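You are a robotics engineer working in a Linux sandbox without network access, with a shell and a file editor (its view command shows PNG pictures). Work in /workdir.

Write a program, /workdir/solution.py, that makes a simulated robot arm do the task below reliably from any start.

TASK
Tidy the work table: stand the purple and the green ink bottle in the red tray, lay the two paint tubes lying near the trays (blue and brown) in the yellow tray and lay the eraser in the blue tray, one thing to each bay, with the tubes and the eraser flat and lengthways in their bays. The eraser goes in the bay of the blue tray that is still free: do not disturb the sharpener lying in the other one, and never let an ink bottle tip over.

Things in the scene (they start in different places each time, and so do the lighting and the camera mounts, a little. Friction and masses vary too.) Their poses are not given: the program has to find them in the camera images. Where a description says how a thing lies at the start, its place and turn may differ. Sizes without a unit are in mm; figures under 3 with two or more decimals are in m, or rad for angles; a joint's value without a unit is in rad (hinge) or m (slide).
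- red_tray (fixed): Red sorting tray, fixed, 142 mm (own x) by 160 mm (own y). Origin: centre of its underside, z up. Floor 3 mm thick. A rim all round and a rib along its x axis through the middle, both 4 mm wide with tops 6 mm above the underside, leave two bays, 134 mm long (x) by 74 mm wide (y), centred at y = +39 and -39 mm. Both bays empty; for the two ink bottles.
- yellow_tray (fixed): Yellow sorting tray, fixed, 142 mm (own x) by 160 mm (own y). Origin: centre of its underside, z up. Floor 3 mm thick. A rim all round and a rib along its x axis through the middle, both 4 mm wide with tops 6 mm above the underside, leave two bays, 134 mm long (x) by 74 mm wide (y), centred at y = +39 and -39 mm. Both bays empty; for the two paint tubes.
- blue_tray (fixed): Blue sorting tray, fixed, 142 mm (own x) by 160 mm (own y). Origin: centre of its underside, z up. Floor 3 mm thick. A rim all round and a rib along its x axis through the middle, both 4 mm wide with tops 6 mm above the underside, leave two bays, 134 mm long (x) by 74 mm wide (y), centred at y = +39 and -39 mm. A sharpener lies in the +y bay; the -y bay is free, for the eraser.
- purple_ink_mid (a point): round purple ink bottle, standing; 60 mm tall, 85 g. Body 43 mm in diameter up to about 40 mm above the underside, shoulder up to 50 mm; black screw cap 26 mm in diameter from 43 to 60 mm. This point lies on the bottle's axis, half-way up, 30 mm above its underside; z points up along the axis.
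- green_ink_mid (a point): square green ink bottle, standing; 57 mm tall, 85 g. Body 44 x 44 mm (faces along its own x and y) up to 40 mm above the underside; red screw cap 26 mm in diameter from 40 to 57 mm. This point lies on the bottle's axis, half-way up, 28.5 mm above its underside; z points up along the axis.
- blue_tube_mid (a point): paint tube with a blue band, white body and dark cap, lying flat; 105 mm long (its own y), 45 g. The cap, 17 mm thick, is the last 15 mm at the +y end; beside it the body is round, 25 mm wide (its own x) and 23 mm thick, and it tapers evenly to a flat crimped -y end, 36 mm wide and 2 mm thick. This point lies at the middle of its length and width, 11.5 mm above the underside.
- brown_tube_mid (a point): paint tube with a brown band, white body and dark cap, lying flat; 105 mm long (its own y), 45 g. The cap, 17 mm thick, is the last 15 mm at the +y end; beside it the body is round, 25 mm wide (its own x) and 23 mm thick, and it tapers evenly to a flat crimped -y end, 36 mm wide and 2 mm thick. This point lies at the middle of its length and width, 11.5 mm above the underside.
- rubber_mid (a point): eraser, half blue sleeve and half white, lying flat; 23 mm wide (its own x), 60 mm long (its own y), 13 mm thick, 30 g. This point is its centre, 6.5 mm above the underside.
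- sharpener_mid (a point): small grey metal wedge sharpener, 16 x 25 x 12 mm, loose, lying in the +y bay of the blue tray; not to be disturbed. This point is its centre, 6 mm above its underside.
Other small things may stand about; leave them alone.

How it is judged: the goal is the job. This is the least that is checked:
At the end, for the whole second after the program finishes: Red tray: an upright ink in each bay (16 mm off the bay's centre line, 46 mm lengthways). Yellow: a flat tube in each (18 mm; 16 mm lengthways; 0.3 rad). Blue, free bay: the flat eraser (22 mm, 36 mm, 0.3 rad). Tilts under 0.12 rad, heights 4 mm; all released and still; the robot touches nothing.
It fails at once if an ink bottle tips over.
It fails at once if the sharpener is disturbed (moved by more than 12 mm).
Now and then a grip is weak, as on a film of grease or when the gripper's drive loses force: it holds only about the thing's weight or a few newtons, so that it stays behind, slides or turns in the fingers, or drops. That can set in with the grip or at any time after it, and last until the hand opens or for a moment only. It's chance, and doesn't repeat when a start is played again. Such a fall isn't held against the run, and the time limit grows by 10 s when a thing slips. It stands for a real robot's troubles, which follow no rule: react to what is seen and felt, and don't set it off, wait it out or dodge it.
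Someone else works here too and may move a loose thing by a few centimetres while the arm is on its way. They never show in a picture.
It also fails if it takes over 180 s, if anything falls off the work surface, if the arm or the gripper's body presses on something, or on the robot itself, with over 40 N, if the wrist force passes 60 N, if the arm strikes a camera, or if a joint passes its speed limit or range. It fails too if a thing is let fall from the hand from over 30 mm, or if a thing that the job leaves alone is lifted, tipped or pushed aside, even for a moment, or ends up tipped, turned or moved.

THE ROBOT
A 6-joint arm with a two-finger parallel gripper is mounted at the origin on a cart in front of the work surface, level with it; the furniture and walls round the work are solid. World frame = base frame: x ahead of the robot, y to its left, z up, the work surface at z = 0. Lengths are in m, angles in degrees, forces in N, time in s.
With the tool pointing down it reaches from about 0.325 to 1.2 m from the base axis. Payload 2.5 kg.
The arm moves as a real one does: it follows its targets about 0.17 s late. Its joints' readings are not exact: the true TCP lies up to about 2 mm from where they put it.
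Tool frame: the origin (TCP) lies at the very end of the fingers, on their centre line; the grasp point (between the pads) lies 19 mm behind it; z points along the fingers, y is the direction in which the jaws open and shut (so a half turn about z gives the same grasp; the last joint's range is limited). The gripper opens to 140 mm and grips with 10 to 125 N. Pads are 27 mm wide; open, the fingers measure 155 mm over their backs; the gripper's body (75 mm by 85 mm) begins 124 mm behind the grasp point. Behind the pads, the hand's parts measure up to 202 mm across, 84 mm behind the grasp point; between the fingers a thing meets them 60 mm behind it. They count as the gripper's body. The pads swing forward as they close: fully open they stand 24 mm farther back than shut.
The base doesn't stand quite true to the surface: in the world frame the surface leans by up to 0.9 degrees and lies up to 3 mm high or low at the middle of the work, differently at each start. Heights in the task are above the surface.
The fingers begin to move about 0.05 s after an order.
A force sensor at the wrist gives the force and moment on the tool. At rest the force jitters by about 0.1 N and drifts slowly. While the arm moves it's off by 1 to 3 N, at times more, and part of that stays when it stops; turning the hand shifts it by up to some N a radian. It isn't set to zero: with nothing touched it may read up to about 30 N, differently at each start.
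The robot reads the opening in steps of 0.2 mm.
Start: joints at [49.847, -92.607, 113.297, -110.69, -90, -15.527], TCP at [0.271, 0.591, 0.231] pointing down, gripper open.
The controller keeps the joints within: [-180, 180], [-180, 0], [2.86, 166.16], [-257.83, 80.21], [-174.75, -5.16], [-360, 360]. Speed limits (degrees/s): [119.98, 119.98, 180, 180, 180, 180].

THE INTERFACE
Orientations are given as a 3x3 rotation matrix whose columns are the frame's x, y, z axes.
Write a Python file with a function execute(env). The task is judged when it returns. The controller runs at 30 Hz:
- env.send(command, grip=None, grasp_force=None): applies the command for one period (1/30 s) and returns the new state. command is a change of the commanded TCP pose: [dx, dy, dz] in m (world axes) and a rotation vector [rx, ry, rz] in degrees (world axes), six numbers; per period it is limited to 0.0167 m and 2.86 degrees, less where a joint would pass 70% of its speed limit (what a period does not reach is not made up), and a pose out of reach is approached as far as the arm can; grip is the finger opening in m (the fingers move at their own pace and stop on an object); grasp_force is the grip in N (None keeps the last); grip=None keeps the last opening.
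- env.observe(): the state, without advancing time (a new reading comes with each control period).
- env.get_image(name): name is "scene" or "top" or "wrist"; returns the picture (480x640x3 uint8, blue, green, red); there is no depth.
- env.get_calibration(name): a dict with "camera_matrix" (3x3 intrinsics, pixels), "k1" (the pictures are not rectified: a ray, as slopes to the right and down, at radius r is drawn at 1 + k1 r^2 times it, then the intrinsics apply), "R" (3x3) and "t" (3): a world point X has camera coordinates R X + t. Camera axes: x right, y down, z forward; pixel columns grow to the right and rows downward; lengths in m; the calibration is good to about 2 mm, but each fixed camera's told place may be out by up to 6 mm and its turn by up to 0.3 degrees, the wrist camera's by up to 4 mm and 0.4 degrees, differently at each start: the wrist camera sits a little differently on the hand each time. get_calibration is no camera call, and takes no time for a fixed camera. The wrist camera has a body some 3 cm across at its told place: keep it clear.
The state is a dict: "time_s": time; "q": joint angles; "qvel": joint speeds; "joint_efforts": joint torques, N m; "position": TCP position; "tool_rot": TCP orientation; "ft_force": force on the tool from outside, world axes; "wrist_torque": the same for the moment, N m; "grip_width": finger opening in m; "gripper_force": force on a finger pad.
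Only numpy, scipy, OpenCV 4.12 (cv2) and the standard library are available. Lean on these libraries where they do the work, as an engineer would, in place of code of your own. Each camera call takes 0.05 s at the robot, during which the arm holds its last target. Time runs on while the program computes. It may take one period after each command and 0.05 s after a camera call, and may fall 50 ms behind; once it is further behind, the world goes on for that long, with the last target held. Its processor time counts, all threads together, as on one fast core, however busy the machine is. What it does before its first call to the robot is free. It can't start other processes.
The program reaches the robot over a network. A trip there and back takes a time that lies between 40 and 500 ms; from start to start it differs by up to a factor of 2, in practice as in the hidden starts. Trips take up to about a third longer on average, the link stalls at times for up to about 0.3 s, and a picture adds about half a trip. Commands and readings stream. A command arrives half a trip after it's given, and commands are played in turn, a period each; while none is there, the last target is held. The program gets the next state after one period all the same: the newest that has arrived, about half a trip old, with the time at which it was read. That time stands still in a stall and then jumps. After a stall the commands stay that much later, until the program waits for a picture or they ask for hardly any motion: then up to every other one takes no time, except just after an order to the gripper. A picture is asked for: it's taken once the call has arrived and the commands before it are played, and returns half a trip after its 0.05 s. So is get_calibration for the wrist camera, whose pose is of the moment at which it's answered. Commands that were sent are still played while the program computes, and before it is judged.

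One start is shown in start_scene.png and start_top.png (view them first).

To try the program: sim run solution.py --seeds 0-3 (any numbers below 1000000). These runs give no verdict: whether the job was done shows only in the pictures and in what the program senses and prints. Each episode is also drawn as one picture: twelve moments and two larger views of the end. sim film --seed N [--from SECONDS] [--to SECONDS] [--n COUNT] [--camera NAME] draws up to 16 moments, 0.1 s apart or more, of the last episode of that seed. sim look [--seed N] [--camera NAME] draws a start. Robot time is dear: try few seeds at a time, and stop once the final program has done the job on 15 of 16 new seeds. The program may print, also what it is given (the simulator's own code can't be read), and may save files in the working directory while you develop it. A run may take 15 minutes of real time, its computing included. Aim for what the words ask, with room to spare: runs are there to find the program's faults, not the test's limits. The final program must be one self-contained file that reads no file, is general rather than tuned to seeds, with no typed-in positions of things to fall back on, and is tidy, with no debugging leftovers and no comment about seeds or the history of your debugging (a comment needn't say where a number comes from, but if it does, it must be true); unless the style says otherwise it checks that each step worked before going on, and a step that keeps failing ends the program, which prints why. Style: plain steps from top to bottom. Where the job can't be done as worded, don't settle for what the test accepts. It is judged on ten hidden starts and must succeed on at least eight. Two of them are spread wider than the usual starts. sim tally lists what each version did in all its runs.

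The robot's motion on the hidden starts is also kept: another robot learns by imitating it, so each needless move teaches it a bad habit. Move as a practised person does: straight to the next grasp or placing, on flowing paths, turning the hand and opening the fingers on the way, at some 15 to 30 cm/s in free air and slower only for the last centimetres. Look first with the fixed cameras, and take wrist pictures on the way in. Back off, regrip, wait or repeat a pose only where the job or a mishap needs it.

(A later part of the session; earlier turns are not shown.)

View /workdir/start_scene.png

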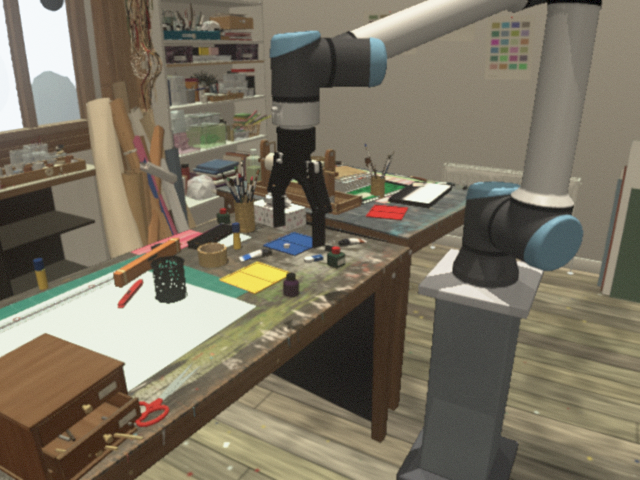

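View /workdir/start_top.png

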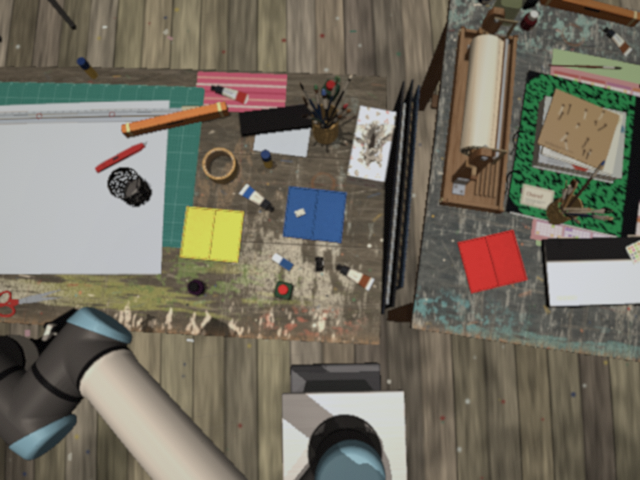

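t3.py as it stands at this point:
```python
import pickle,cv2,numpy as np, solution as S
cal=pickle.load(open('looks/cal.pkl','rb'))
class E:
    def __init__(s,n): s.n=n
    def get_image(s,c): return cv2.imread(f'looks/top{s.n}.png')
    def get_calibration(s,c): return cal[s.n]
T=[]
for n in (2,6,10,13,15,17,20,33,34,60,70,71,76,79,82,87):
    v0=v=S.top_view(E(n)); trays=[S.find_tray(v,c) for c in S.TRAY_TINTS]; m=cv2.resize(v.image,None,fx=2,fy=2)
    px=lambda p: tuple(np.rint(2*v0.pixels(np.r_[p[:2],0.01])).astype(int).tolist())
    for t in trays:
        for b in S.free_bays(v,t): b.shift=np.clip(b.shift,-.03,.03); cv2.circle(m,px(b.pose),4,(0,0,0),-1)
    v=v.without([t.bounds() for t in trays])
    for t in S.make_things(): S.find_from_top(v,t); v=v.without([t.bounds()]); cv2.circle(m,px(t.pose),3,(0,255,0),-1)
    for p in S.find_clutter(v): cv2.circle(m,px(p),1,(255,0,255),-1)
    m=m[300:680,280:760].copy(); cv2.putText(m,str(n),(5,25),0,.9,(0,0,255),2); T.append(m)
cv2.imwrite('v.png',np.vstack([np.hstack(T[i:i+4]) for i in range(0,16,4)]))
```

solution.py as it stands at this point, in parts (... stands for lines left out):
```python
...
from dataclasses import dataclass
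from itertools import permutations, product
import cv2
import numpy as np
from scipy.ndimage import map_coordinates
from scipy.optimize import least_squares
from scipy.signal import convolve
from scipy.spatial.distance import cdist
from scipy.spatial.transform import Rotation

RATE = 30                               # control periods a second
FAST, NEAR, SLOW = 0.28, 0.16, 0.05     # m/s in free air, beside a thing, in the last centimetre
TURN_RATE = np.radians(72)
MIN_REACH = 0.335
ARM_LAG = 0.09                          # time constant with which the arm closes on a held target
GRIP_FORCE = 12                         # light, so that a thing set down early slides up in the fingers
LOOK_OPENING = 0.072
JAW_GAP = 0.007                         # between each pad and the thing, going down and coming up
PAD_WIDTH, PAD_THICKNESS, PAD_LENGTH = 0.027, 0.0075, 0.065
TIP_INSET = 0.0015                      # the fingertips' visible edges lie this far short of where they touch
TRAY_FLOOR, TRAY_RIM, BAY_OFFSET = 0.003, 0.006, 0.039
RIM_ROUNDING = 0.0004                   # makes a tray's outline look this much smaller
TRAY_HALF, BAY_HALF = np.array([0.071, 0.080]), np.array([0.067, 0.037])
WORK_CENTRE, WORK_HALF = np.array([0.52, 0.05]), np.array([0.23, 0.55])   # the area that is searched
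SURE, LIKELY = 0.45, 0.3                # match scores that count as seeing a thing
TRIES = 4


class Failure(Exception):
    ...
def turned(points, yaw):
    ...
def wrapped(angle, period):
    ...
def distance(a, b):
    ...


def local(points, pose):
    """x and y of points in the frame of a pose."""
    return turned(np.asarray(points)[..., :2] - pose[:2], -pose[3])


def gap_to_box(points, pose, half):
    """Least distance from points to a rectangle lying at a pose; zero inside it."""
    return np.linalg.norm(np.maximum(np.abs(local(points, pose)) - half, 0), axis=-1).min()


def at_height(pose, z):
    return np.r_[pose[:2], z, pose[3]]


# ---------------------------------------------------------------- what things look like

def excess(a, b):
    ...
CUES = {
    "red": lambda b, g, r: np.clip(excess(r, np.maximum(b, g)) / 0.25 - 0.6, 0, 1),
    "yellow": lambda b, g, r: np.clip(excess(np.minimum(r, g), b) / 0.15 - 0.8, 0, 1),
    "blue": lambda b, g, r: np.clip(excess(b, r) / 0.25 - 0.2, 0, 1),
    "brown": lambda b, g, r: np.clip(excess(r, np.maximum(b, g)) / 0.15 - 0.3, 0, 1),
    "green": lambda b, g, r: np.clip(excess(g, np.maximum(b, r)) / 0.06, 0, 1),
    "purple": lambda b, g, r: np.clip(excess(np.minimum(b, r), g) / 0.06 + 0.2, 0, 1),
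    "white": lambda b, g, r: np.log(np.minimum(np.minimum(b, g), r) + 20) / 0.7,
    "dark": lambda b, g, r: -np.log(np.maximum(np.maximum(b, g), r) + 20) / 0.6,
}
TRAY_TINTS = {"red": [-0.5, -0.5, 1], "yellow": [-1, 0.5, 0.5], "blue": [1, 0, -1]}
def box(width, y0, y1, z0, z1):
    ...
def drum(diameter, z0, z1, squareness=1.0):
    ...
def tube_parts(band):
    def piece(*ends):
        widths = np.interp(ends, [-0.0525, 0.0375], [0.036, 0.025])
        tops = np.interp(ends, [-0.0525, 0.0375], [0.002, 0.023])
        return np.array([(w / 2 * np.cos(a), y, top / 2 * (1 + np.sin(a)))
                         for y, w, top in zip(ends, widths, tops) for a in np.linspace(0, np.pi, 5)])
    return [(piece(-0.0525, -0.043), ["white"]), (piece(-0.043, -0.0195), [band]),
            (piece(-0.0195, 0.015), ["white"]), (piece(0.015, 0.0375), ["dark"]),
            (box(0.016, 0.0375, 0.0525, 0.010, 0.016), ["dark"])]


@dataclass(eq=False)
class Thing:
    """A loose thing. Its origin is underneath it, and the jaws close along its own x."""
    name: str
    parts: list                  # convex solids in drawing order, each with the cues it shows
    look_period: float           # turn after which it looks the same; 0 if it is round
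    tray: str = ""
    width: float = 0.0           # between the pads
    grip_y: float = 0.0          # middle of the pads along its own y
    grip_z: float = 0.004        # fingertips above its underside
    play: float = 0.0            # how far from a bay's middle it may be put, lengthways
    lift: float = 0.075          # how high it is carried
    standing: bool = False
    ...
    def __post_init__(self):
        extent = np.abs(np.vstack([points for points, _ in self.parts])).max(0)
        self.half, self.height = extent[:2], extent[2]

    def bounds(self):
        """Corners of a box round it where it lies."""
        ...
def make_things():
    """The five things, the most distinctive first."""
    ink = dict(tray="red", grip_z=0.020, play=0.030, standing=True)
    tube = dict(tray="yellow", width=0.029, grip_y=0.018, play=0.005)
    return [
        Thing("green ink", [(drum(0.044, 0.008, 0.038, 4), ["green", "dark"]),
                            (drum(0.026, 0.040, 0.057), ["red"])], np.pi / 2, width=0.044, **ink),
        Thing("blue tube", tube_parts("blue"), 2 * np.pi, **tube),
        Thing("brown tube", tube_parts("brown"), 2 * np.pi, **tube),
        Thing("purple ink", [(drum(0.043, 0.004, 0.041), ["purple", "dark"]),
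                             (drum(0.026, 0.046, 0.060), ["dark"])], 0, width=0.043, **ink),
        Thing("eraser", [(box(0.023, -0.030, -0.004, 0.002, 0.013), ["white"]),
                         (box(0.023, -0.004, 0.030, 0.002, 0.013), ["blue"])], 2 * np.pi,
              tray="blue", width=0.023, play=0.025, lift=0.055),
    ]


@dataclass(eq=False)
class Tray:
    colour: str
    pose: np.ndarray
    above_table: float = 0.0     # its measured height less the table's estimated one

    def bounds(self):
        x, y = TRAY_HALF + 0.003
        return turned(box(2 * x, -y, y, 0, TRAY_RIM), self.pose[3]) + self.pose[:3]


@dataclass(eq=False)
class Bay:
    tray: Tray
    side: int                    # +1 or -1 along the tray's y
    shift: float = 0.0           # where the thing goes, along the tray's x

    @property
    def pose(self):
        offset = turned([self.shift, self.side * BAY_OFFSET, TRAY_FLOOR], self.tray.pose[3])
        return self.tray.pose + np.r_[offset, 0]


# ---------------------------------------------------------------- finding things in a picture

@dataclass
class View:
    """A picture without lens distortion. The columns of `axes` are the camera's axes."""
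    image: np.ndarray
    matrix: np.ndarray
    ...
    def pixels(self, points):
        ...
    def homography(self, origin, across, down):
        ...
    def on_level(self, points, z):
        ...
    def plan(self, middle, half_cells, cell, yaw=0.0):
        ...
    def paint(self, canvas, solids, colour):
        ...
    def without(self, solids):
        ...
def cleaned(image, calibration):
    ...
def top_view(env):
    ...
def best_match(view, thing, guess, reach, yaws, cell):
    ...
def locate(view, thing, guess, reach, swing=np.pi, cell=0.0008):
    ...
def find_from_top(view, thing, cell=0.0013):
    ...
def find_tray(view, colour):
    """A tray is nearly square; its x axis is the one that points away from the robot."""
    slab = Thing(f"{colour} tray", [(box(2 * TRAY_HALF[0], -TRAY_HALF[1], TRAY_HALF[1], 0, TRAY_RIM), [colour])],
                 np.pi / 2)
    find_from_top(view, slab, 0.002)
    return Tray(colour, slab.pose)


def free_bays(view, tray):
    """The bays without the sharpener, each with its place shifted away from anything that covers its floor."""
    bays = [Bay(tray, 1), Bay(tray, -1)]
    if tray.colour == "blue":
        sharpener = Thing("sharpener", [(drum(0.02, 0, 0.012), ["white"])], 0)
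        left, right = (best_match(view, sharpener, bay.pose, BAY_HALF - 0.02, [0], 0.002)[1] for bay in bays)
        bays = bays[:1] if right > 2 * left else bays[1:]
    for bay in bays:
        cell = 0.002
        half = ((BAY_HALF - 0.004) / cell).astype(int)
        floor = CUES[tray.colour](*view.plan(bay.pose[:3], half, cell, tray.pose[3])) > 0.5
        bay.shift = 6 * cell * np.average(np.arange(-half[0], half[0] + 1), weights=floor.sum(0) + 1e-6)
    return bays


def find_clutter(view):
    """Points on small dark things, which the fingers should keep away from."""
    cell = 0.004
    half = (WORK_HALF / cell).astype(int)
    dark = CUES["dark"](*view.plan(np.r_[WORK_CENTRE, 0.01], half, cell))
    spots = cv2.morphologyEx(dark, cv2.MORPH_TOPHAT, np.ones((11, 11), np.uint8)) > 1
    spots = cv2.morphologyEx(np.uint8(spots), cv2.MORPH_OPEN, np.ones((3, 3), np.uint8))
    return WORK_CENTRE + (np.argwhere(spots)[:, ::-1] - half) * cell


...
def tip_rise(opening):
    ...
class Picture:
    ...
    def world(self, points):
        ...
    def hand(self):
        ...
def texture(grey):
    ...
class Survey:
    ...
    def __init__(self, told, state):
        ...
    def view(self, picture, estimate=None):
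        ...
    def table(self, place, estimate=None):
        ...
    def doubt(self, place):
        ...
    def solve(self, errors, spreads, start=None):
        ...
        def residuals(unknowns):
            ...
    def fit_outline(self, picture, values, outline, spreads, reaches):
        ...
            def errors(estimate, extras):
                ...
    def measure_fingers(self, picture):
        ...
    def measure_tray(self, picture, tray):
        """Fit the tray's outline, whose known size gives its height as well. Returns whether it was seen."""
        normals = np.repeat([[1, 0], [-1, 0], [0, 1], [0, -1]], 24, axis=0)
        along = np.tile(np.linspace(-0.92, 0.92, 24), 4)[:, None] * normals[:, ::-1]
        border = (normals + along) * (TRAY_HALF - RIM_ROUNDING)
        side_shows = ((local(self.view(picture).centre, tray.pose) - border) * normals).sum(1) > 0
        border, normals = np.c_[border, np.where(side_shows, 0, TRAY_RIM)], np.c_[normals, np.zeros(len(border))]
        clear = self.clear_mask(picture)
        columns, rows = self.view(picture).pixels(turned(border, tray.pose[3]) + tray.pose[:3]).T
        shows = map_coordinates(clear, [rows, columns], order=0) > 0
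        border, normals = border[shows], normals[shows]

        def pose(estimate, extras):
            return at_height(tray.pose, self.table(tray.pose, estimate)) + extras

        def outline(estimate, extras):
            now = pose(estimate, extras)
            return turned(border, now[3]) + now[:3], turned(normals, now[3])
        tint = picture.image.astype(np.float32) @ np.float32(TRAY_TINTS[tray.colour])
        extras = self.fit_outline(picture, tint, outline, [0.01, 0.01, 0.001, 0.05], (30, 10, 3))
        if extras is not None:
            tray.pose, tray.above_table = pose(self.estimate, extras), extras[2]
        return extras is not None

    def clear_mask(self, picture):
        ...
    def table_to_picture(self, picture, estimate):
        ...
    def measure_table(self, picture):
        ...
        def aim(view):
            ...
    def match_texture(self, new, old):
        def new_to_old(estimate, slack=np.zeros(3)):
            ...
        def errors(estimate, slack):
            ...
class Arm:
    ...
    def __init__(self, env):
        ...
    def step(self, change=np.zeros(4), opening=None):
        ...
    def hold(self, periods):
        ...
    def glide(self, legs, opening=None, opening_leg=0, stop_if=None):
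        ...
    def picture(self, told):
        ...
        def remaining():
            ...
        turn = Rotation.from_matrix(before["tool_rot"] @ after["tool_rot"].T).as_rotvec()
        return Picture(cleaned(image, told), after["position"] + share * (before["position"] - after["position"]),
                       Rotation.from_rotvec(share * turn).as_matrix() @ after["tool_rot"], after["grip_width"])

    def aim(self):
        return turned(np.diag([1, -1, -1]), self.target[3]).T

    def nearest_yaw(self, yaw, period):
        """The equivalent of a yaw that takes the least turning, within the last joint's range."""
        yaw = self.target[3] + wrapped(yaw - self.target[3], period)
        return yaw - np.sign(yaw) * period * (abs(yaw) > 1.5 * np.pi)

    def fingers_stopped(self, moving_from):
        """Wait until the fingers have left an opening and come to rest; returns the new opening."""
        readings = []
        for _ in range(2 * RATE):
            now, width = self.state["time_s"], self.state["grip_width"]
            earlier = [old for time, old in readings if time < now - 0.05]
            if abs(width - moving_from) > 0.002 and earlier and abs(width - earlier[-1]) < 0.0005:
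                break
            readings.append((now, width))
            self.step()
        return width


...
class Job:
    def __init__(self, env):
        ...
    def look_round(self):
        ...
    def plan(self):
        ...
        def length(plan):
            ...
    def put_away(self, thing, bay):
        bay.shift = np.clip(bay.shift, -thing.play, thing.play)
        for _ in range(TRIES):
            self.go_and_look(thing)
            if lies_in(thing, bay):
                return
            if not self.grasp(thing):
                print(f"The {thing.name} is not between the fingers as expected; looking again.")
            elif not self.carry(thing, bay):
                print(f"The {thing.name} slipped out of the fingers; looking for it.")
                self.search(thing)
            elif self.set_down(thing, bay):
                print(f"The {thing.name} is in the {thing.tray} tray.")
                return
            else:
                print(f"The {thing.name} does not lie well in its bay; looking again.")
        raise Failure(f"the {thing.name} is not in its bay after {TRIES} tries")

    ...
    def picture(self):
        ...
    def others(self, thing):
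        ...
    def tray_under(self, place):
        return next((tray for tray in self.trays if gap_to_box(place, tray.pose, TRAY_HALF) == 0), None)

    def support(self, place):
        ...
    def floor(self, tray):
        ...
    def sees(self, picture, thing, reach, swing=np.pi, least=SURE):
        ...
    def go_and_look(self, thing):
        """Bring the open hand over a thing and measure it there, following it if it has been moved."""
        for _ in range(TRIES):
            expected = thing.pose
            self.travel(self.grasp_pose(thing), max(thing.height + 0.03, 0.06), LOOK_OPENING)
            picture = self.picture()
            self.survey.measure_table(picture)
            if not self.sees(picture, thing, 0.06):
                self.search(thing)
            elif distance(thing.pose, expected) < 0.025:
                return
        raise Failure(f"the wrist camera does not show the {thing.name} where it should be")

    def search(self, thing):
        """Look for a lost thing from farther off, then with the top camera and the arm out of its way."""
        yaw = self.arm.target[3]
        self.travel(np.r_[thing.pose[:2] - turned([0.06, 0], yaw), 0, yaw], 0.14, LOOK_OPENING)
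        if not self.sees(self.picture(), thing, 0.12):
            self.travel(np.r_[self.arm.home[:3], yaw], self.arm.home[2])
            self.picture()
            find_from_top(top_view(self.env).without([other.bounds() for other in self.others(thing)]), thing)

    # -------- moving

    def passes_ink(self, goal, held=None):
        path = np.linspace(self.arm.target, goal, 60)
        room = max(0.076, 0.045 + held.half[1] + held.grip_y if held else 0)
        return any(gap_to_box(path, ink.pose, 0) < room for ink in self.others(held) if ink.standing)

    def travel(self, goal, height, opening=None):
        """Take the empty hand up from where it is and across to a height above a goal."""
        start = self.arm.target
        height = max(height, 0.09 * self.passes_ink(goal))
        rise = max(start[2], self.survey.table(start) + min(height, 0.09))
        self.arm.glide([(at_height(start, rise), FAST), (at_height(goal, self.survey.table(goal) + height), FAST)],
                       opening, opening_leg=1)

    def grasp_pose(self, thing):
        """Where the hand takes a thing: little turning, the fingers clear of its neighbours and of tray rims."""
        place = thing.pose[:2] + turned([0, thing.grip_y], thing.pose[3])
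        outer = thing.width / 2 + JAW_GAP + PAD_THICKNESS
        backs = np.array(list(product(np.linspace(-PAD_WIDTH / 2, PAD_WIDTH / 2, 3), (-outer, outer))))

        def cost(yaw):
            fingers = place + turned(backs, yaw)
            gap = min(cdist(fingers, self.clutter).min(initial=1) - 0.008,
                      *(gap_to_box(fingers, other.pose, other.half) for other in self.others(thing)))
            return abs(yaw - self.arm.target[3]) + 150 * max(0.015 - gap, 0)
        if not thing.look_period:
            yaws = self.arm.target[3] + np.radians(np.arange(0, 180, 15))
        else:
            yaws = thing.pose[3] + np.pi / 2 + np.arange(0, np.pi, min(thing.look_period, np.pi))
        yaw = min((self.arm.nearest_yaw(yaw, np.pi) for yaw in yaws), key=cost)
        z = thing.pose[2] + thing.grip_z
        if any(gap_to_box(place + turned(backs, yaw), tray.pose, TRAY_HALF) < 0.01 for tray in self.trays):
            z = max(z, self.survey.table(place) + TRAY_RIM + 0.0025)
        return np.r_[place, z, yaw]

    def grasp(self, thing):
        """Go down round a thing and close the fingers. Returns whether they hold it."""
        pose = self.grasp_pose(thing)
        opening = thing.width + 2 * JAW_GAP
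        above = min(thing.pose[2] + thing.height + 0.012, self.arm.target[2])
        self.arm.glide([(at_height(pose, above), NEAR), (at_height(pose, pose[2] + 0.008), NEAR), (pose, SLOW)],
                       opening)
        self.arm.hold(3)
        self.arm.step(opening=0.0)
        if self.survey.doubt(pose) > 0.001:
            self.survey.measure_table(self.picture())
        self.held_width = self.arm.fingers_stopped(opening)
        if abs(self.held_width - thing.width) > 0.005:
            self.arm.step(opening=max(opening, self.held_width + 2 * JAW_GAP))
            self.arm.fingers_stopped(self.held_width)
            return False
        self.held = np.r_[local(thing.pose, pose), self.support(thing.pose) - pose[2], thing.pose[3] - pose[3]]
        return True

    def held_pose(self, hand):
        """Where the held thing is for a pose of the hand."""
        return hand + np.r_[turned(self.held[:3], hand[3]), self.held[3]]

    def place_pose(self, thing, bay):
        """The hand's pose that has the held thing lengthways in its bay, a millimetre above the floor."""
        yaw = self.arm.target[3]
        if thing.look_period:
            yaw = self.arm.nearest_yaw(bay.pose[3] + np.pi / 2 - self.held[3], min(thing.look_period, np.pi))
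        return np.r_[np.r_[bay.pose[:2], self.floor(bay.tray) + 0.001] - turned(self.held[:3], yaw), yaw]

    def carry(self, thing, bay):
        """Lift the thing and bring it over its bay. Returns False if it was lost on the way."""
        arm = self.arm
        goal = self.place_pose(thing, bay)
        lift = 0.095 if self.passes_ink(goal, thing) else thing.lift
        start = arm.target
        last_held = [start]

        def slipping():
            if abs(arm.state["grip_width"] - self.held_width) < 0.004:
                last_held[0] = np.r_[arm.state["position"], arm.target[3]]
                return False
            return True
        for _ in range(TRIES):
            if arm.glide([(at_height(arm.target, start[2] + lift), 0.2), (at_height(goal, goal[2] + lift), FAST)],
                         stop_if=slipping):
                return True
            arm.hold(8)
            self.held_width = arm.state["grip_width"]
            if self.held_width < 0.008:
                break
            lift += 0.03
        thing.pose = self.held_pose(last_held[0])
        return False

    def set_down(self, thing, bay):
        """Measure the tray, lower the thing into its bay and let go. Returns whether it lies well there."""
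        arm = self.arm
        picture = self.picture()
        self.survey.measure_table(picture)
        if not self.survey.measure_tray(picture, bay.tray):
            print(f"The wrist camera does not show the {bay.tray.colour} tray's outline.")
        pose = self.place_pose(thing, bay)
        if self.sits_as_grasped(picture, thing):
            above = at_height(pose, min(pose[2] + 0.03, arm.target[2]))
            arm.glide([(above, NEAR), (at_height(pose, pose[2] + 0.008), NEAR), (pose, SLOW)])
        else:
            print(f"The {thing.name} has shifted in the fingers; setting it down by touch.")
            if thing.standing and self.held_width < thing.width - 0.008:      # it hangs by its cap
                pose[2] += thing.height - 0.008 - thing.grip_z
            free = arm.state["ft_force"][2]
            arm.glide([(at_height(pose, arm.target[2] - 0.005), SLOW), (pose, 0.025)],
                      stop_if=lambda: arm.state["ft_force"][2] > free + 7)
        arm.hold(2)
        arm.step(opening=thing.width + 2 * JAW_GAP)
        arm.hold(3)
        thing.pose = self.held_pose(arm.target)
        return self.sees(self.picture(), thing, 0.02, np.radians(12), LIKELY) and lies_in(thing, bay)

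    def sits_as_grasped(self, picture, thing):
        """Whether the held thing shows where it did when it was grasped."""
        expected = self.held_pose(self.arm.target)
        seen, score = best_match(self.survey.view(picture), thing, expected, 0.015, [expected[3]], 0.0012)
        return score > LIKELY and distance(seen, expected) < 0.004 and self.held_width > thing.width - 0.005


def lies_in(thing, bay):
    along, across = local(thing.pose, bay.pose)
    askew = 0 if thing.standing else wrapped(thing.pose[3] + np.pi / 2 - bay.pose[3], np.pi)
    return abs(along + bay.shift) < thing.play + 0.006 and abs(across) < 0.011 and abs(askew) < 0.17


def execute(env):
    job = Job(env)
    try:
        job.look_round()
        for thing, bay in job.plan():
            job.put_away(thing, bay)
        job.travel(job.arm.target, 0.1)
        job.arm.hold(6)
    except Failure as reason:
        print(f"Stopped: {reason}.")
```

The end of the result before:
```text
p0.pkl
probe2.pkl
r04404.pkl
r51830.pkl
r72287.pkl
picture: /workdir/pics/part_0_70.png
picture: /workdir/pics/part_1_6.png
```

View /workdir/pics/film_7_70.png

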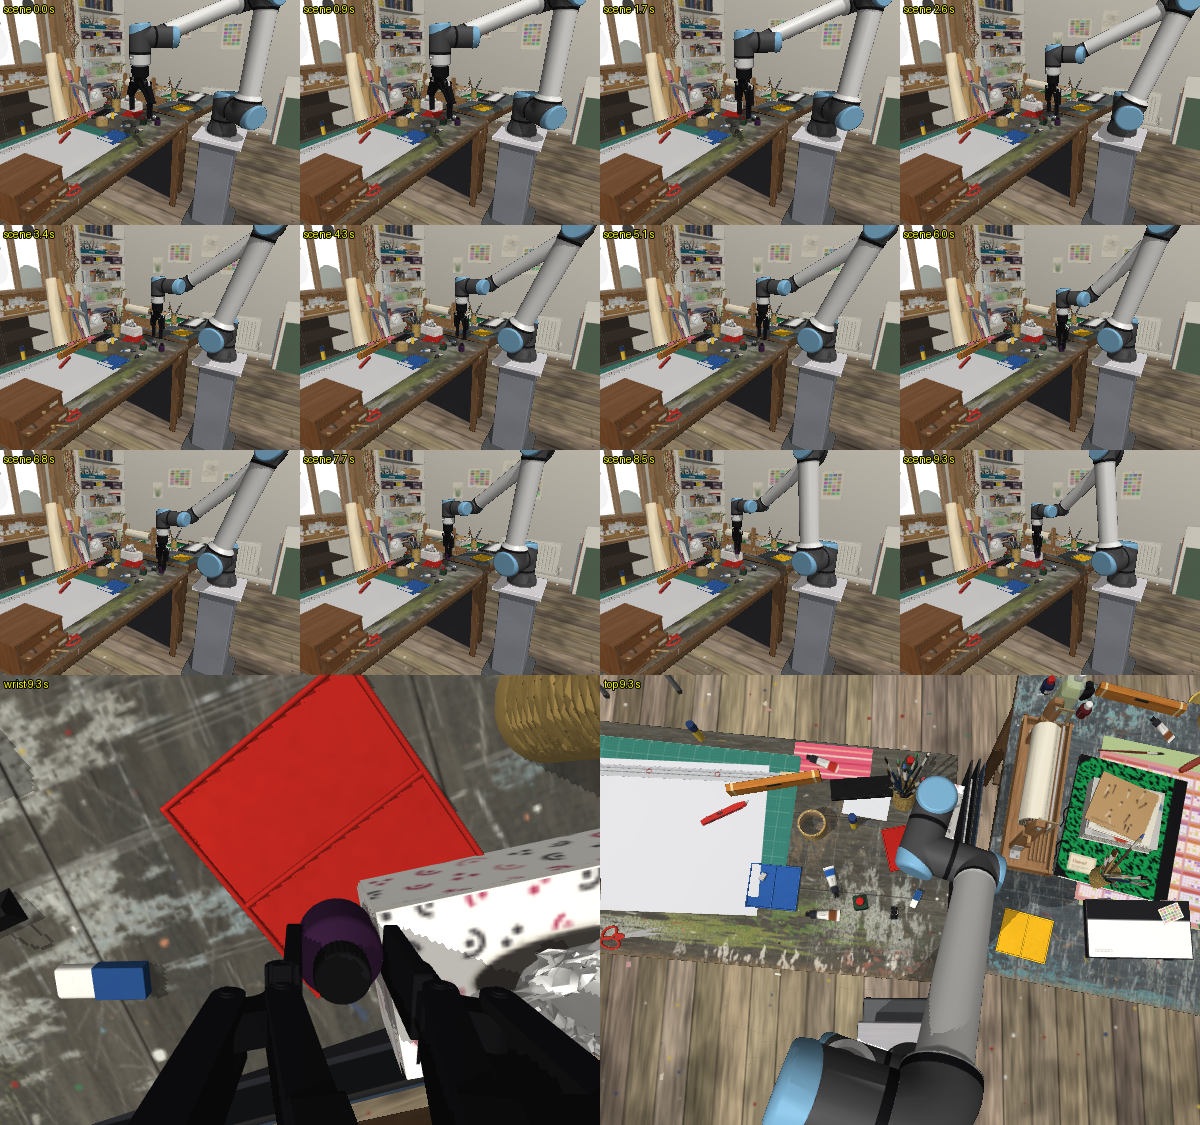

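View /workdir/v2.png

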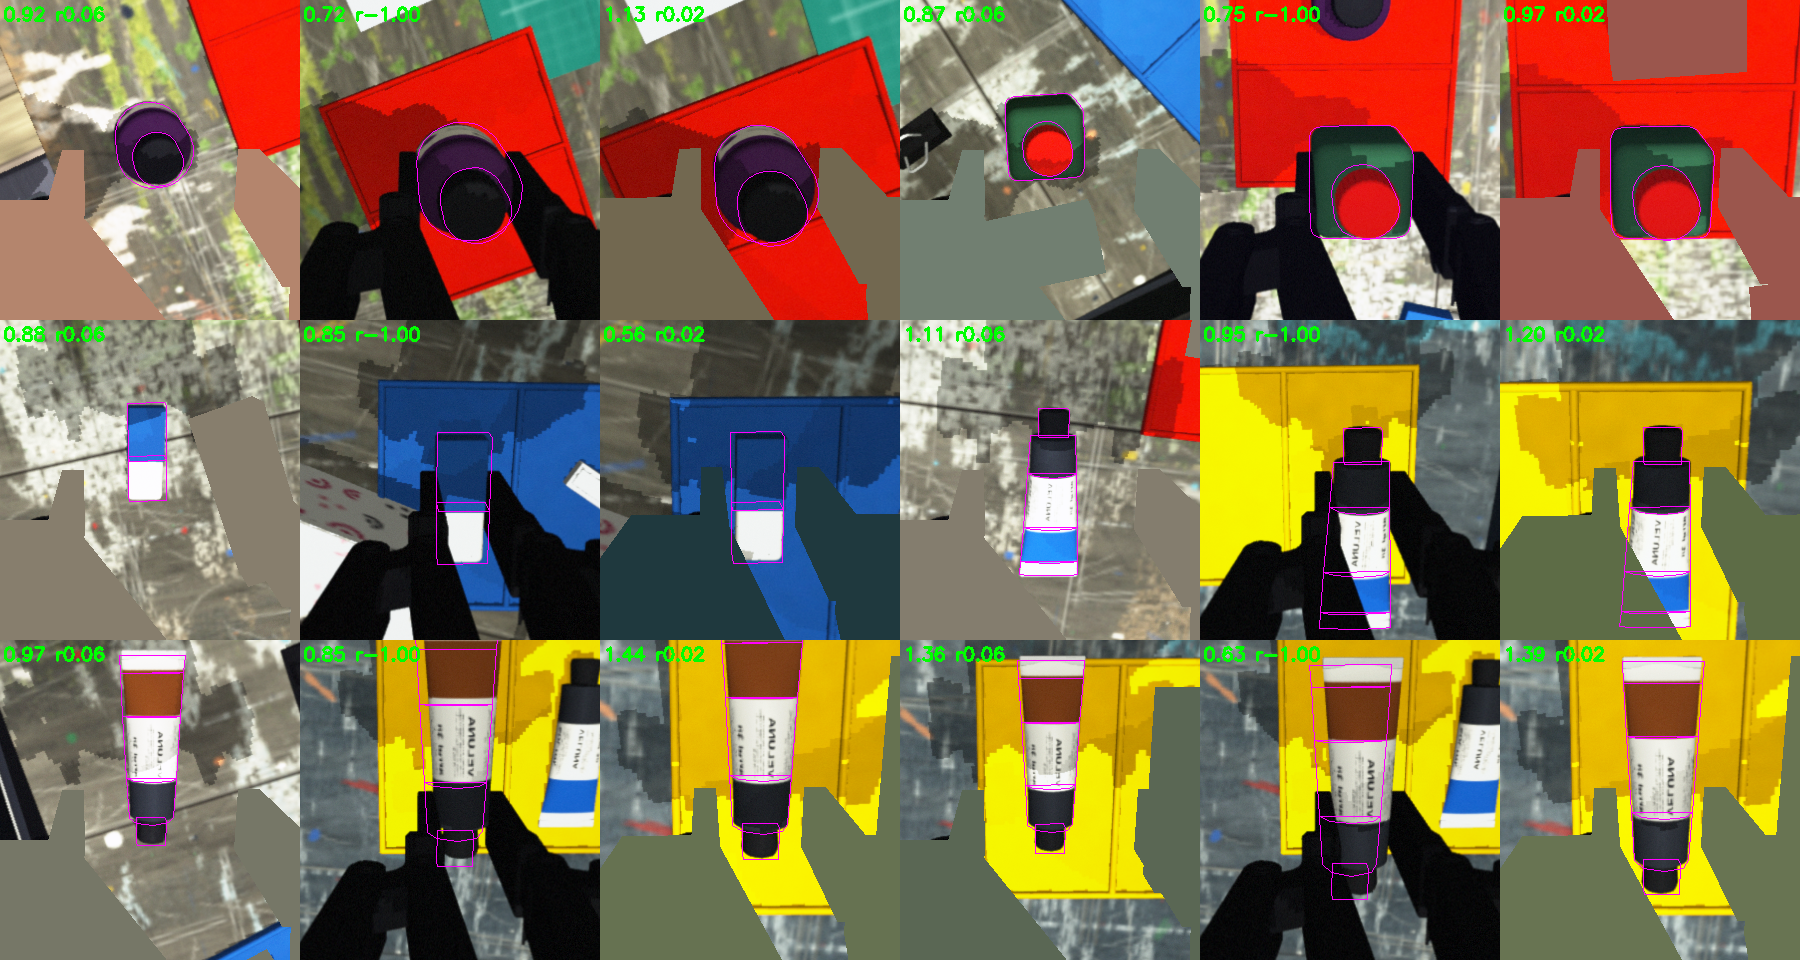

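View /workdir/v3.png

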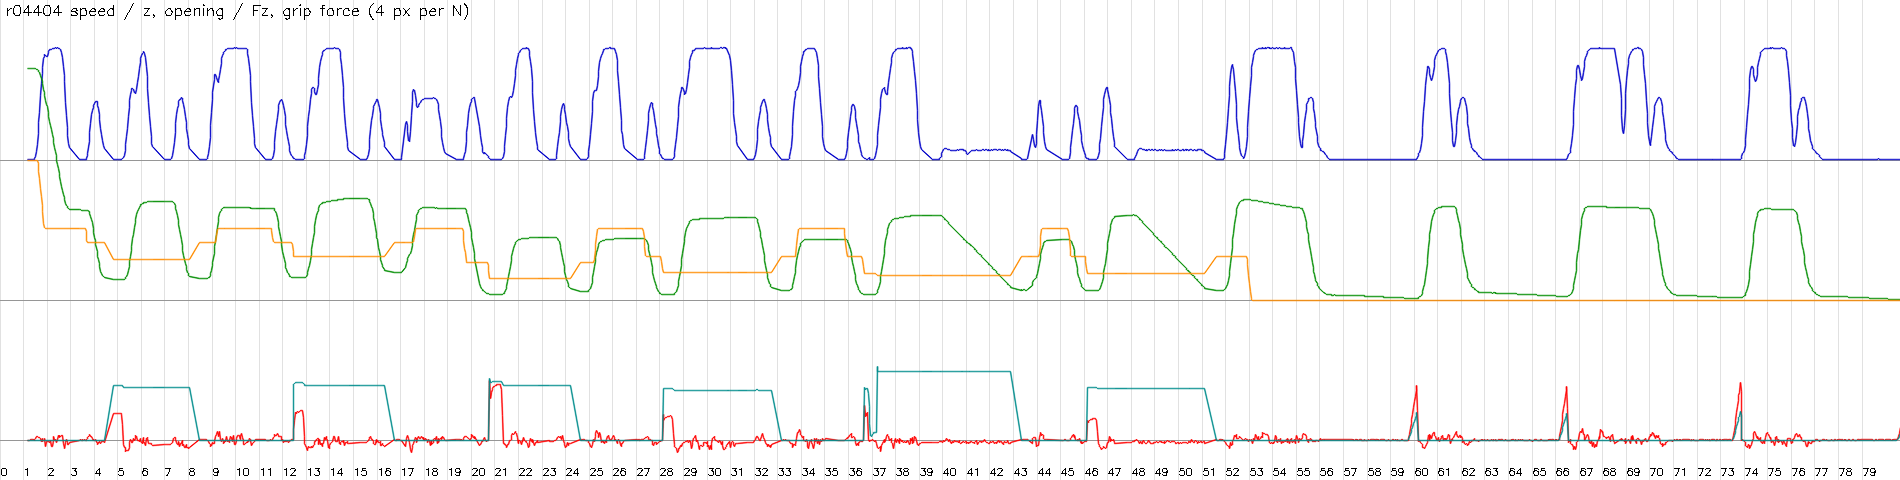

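```bash
cd /workdir; python3 - <<'E'
s=open('solution.py').read()
def rep(a,b):
    global s
    assert s.count(a)==1,(s.count(a),a)
    s=s.replace(a,b)
def between(a,b,new):
    global s
    i=s.index(a); j=s.index(b,i); s=s[:i]+new+s[j:]
rep("RIM_ROUNDING = 0.0004","RIM_ROUNDING = 0.0003")
rep("[0.01, 0.01, 0.001, 0.05]","[0.01, 0.01, 0.0008, 0.05]")
rep("MIN_REACH = 0.335\n","MIN_REACH = 0.335\nCLEARANCE = 0.088                       # height at which the fingertips, or a held thing, cross the table\n")
between("def gap_to_box","def at_height",'''def gaps(points, pose, half):
    """Distances from points to a rectangle lying at a pose; zero inside it."""
    return np.linalg.norm(np.maximum(np.abs(local(points, pose)) - half, 0), axis=-1)


''')
rep("    lift: float = 0.075          # how high it is carried\n","")
rep(", lift=0.055","");rep("play=0.030","play=0.037");rep("play=0.025","play=0.028");rep("play=0.005","play=0.007")
rep("""    above_table: float""","""    cover: np.ndarray            # points in its own frame over which something tall stands
    above_table: float""")
between("    shift: float = 0.0 ","# ---------------------------------------------------------------- finding",'''
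    @property
    def pose(self):
        return self.tray.pose + np.r_[turned([0, self.side * BAY_OFFSET, TRAY_FLOOR], self.tray.pose[3]), 0]


''')
rep("""    return Tray(colour, slab.pose)
""",'''    return Tray(colour, slab.pose, find_cover(view, colour, slab.pose))


def find_cover(view, colour, pose):
    """What hides a tray's rim stands on it; a sheet of paper hides only the floor."""
    cell = 0.002
    half = (TRAY_HALF / cell).astype(int)
    tint = np.dstack(view.plan(np.r_[pose[:2], TRAY_RIM], half, cell, pose[3])) @ TRAY_TINTS[colour]
    usual = np.median(tint)
    _, patches = cv2.connectedComponents(np.uint8(cv2.dilate(tint, np.ones((5, 5), np.uint8)) < 0.2 * usual))
    on_rim = np.bincount(np.r_[patches[0], patches[-1], patches[:, 0], patches[:, -1]])
    hidden = np.uint8(np.isin(patches, 1 + np.flatnonzero(on_rim[1:] > 4)))
    hidden = cv2.dilate(hidden, np.ones((5, 5), np.uint8))
    return (2 * np.argwhere(hidden[::2, ::2])[:, ::-1] - half) * cell
''')
between("def free_bays","def find_clutter",'''def free_bays(view, tray):
    """A tray's bays, but for the one with the sharpener."""
    bays = [Bay(tray, 1), Bay(tray, -1)]
    if tray.colour != "blue":
        return bays
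    sharpener = Thing("sharpener", [(drum(0.02, 0, 0.012), ["white"])], 0)
    left, right = (best_match(view, sharpener, bay.pose, BAY_HALF - 0.02, [0], 0.002)[1] for bay in bays)
    return bays[:1] if right > 2 * left else bays[1:]


''')
rep("        bay.shift = np.clip(bay.shift, -thing.play, thing.play)\n","")
rep("if gap_to_box(place, tray.pose, TRAY_HALF) == 0","if gaps(place, tray.pose, TRAY_HALF) == 0")
rep("self.travel(self.grasp_pose(thing), max(thing.height + 0.03, 0.06), LOOK_OPENING)","self.travel(self.grasp_pose(thing))")
rep("0, yaw], 0.14, LOOK_OPENING)","0, yaw], 0.14)")
between("    def passes_ink","    def grasp_pose",'''    def travel(self, goal, height=CLEARANCE, opening=LOOK_OPENING):
        """Take the empty hand up from where it is and across to a height above a goal, opening on the way."""
        start = self.arm.target
        up = at_height(start, max(start[2], self.survey.table(start) + CLEARANCE))
        self.arm.glide([(up, FAST), (at_height(goal, self.survey.table(goal) + height), FAST)], opening, opening_leg=1)

''')
between("    def grasp_pose","    def grasp(",'''    def grasp_pose(self, thing):
        """Where the hand takes a thing: little turning, the fingers clear of its neighbours and of tray rims."""
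        place = thing.pose[:2] + turned([0, thing.grip_y], thing.pose[3])
        backs = np.array(list(product((-1, 0, 1), (-1, 1)))) * thing.fingers_half

        def cost(yaw):
            fingers = place + turned(backs, yaw)
            gap = min(cdist(fingers, self.clutter).min(initial=1) - 0.008,
                      *(gaps(fingers, other.pose, other.half).min() for other in self.others(thing)))
            return abs(yaw - self.arm.target[3]) + 150 * max(0.015 - gap, 0)
        yaw = min(self.arm.yaws(thing.pose[3] + np.pi / 2, min(thing.look_period, np.pi)), key=cost)
        z = thing.pose[2] + thing.grip_z
        if any(gaps(place + turned(backs, yaw), tray.pose, TRAY_HALF).min() < 0.01 for tray in self.trays):
            z = max(z, self.survey.table(place) + TRAY_RIM + 0.0025)
        return np.r_[place, z, yaw]

''')
rep("""        self.half, self.height = extent[:2], extent[2]
""","""        self.half, self.height = extent[:2], extent[2]
        self.opening = self.width + 2 * JAW_GAP
        self.fingers_half = np.array([PAD_WIDTH / 2, self.opening / 2 + PAD_THICKNESS])
""")
between("    def nearest_yaw","    def fingers_stopped",'''    def yaws(self, yaw, period):
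        """The equivalents of a yaw within half a turn and the last joint's range; period 0 allows any."""
        if not period:
            yaw, period = self.target[3], np.radians(15)
        count = round(np.pi / period)
        yaws = self.target[3] + wrapped(yaw - self.target[3], period) + period * np.arange(-count, count + 1)
        return yaws[np.abs(yaws) < 1.5 * np.pi]

''')
rep("        opening = thing.width + 2 * JAW_GAP\n","")
rep("(pose, SLOW)],\n                       opening)","(pose, SLOW)],\n                       thing.opening)")
rep("fingers_stopped(opening)","fingers_stopped(thing.opening)")
rep("opening=max(opening, self.held_width + 2 * JAW_GAP)","opening=max(thing.opening, self.held_width + 2 * JAW_GAP)")
rep("arm.step(opening=thing.width + 2 * JAW_GAP)","arm.step(opening=thing.opening)")
between("    def place_pose","    def carry",'''    def place_pose(self, thing, bay):
        """The hand's pose that has the held thing lengthways in its bay, a millimetre above the floor.

        It leaves the bay's middle, or turns farther than it must, only to keep clear of what stands on the tray.
        """
        tray = bay.tray
        cover = turned(tray.cover, tray.pose[3]) + tray.pose[:2]
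        knuckles_half = thing.fingers_half + (0 if thing.standing else np.array([0.006, 0.025]))

        def hand(shift, yaw):
            place = np.r_[bay.pose[:2] + turned([shift, 0], tray.pose[3]), self.floor(tray) + 0.001]
            return np.r_[place - turned(self.held[:3], yaw), yaw]

        def cost(choice):
            pose = hand(*choice)
            gap = np.minimum(gaps(cover, pose, knuckles_half), gaps(cover, self.held_pose(pose), thing.half))
            return abs(pose[3] - self.arm.target[3]) + 10 * abs(choice[0]) + 40 * np.maximum(0.015 - gap, 0).sum()
        shifts = np.linspace(-thing.play, thing.play, 7) if len(cover) else [0]
        yaws = self.arm.yaws(bay.pose[3] + np.pi / 2 - self.held[3], min(thing.look_period, np.pi))
        return hand(*min(product(shifts, yaws), key=cost))

''')
rep("        lift = 0.095 if self.passes_ink(goal, thing) else thing.lift\n","        lift = CLEARANCE - 0.005\n")
between("        pose = self.place_pose(thing, bay)\n        if self.sits","            above =",'''        slipped = self.shifted_in_hand(picture, thing)
        pose = self.place_pose(thing, bay)
        if not slipped:
''')
between("    def sits_as_grasped","def lies_in",'''    def shifted_in_hand(self, picture, thing):
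        """Whether the held thing has moved since it was grasped; a slide along the pads is taken into account."""
        expected = self.held_pose(self.arm.target)
        seen, score = best_match(self.survey.view(picture), thing, expected, 0.025, [expected[3]], 0.0012)
        slide = turned(seen[:2] - expected[:2], -self.arm.target[3])[0]
        if score > SURE and abs(slide) > 0.004:
            self.held[0] += slide
        return score < LIKELY or abs(slide) > 0.004 or self.held_width < thing.width - 0.005


''')
rep("abs(along + bay.shift) <","abs(along) <")
rep("job.travel(job.arm.target, 0.1)","job.travel(job.arm.target, opening=None)")
open('solution.py','w').write(s)
E
cat > t3.py <<'E'
import pickle,cv2,numpy as np, solution as S
np.set_printoptions(precision=0, suppress=True, linewidth=170)
cal=pickle.load(open('looks/cal.pkl','rb'))
class E:
    def __init__(s,n): s.n=n
    def get_image(s,c): return cv2.imread(f'looks/top{s.n}.png')
    def get_calibration(s,c): return cal[s.n]
T=[];X=[]
for n in sorted(cal):
    v=S.top_view(E(n)); trays=[S.find_tray(v,c) for c in S.TRAY_TINTS]; m=cv2.resize(v.image,None,fx=3,fy=3)
    X.append(np.array(sorted([t.pose[:2] for t in trays],key=lambda p:p[1])).ravel()*1000)
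    px=lambda p: tuple(np.rint(3*v.pixels(np.r_[p[:2],0.006])+1).astype(int).tolist())
    for t in trays:
        if len(t.cover):
            for p in S.turned(t.cover,t.pose[3])+t.pose[:2]: cv2.circle(m,px(p),1,(255,0,255),-1)
            c=cv2.getRectSubPix(m,(260,260),px(t.pose)); cv2.putText(c,str(n),(5,25),0,.9,(0,255,0),2); T.append(c)
while len(T)%7: T.append(T[0]*0)
cv2.imwrite('v.png',np.vstack([np.hstack(T[i:i+7]) for i in range(0,len(T),7)]))
X=np.array(X)
for q in (0,2,5,15,50,85,95,98,100): print(q,np.percentile(X,q,axis=0))
E
python3 t3.py
```

View /workdir/v.png

```text
0 [ 367. -433.  594.  -25.  418.  289.]
2 [ 373. -427.  596.  -19.  427.  348.]
5 [ 374. -421.  601.  -13.  430.  364.]
15 [ 388. -415.  605.   -1.  451.  386.]
50 [ 428. -376.  618.   20.  503.  439.]
85 [ 484. -326.  658.   92.  561.  487.]
95 [ 499. -313.  687.  110.  592.  497.]
98 [ 502. -310.  697.  119.  596.  505.]
100 [ 514. -295.  703.  134.  601.  524.]
```

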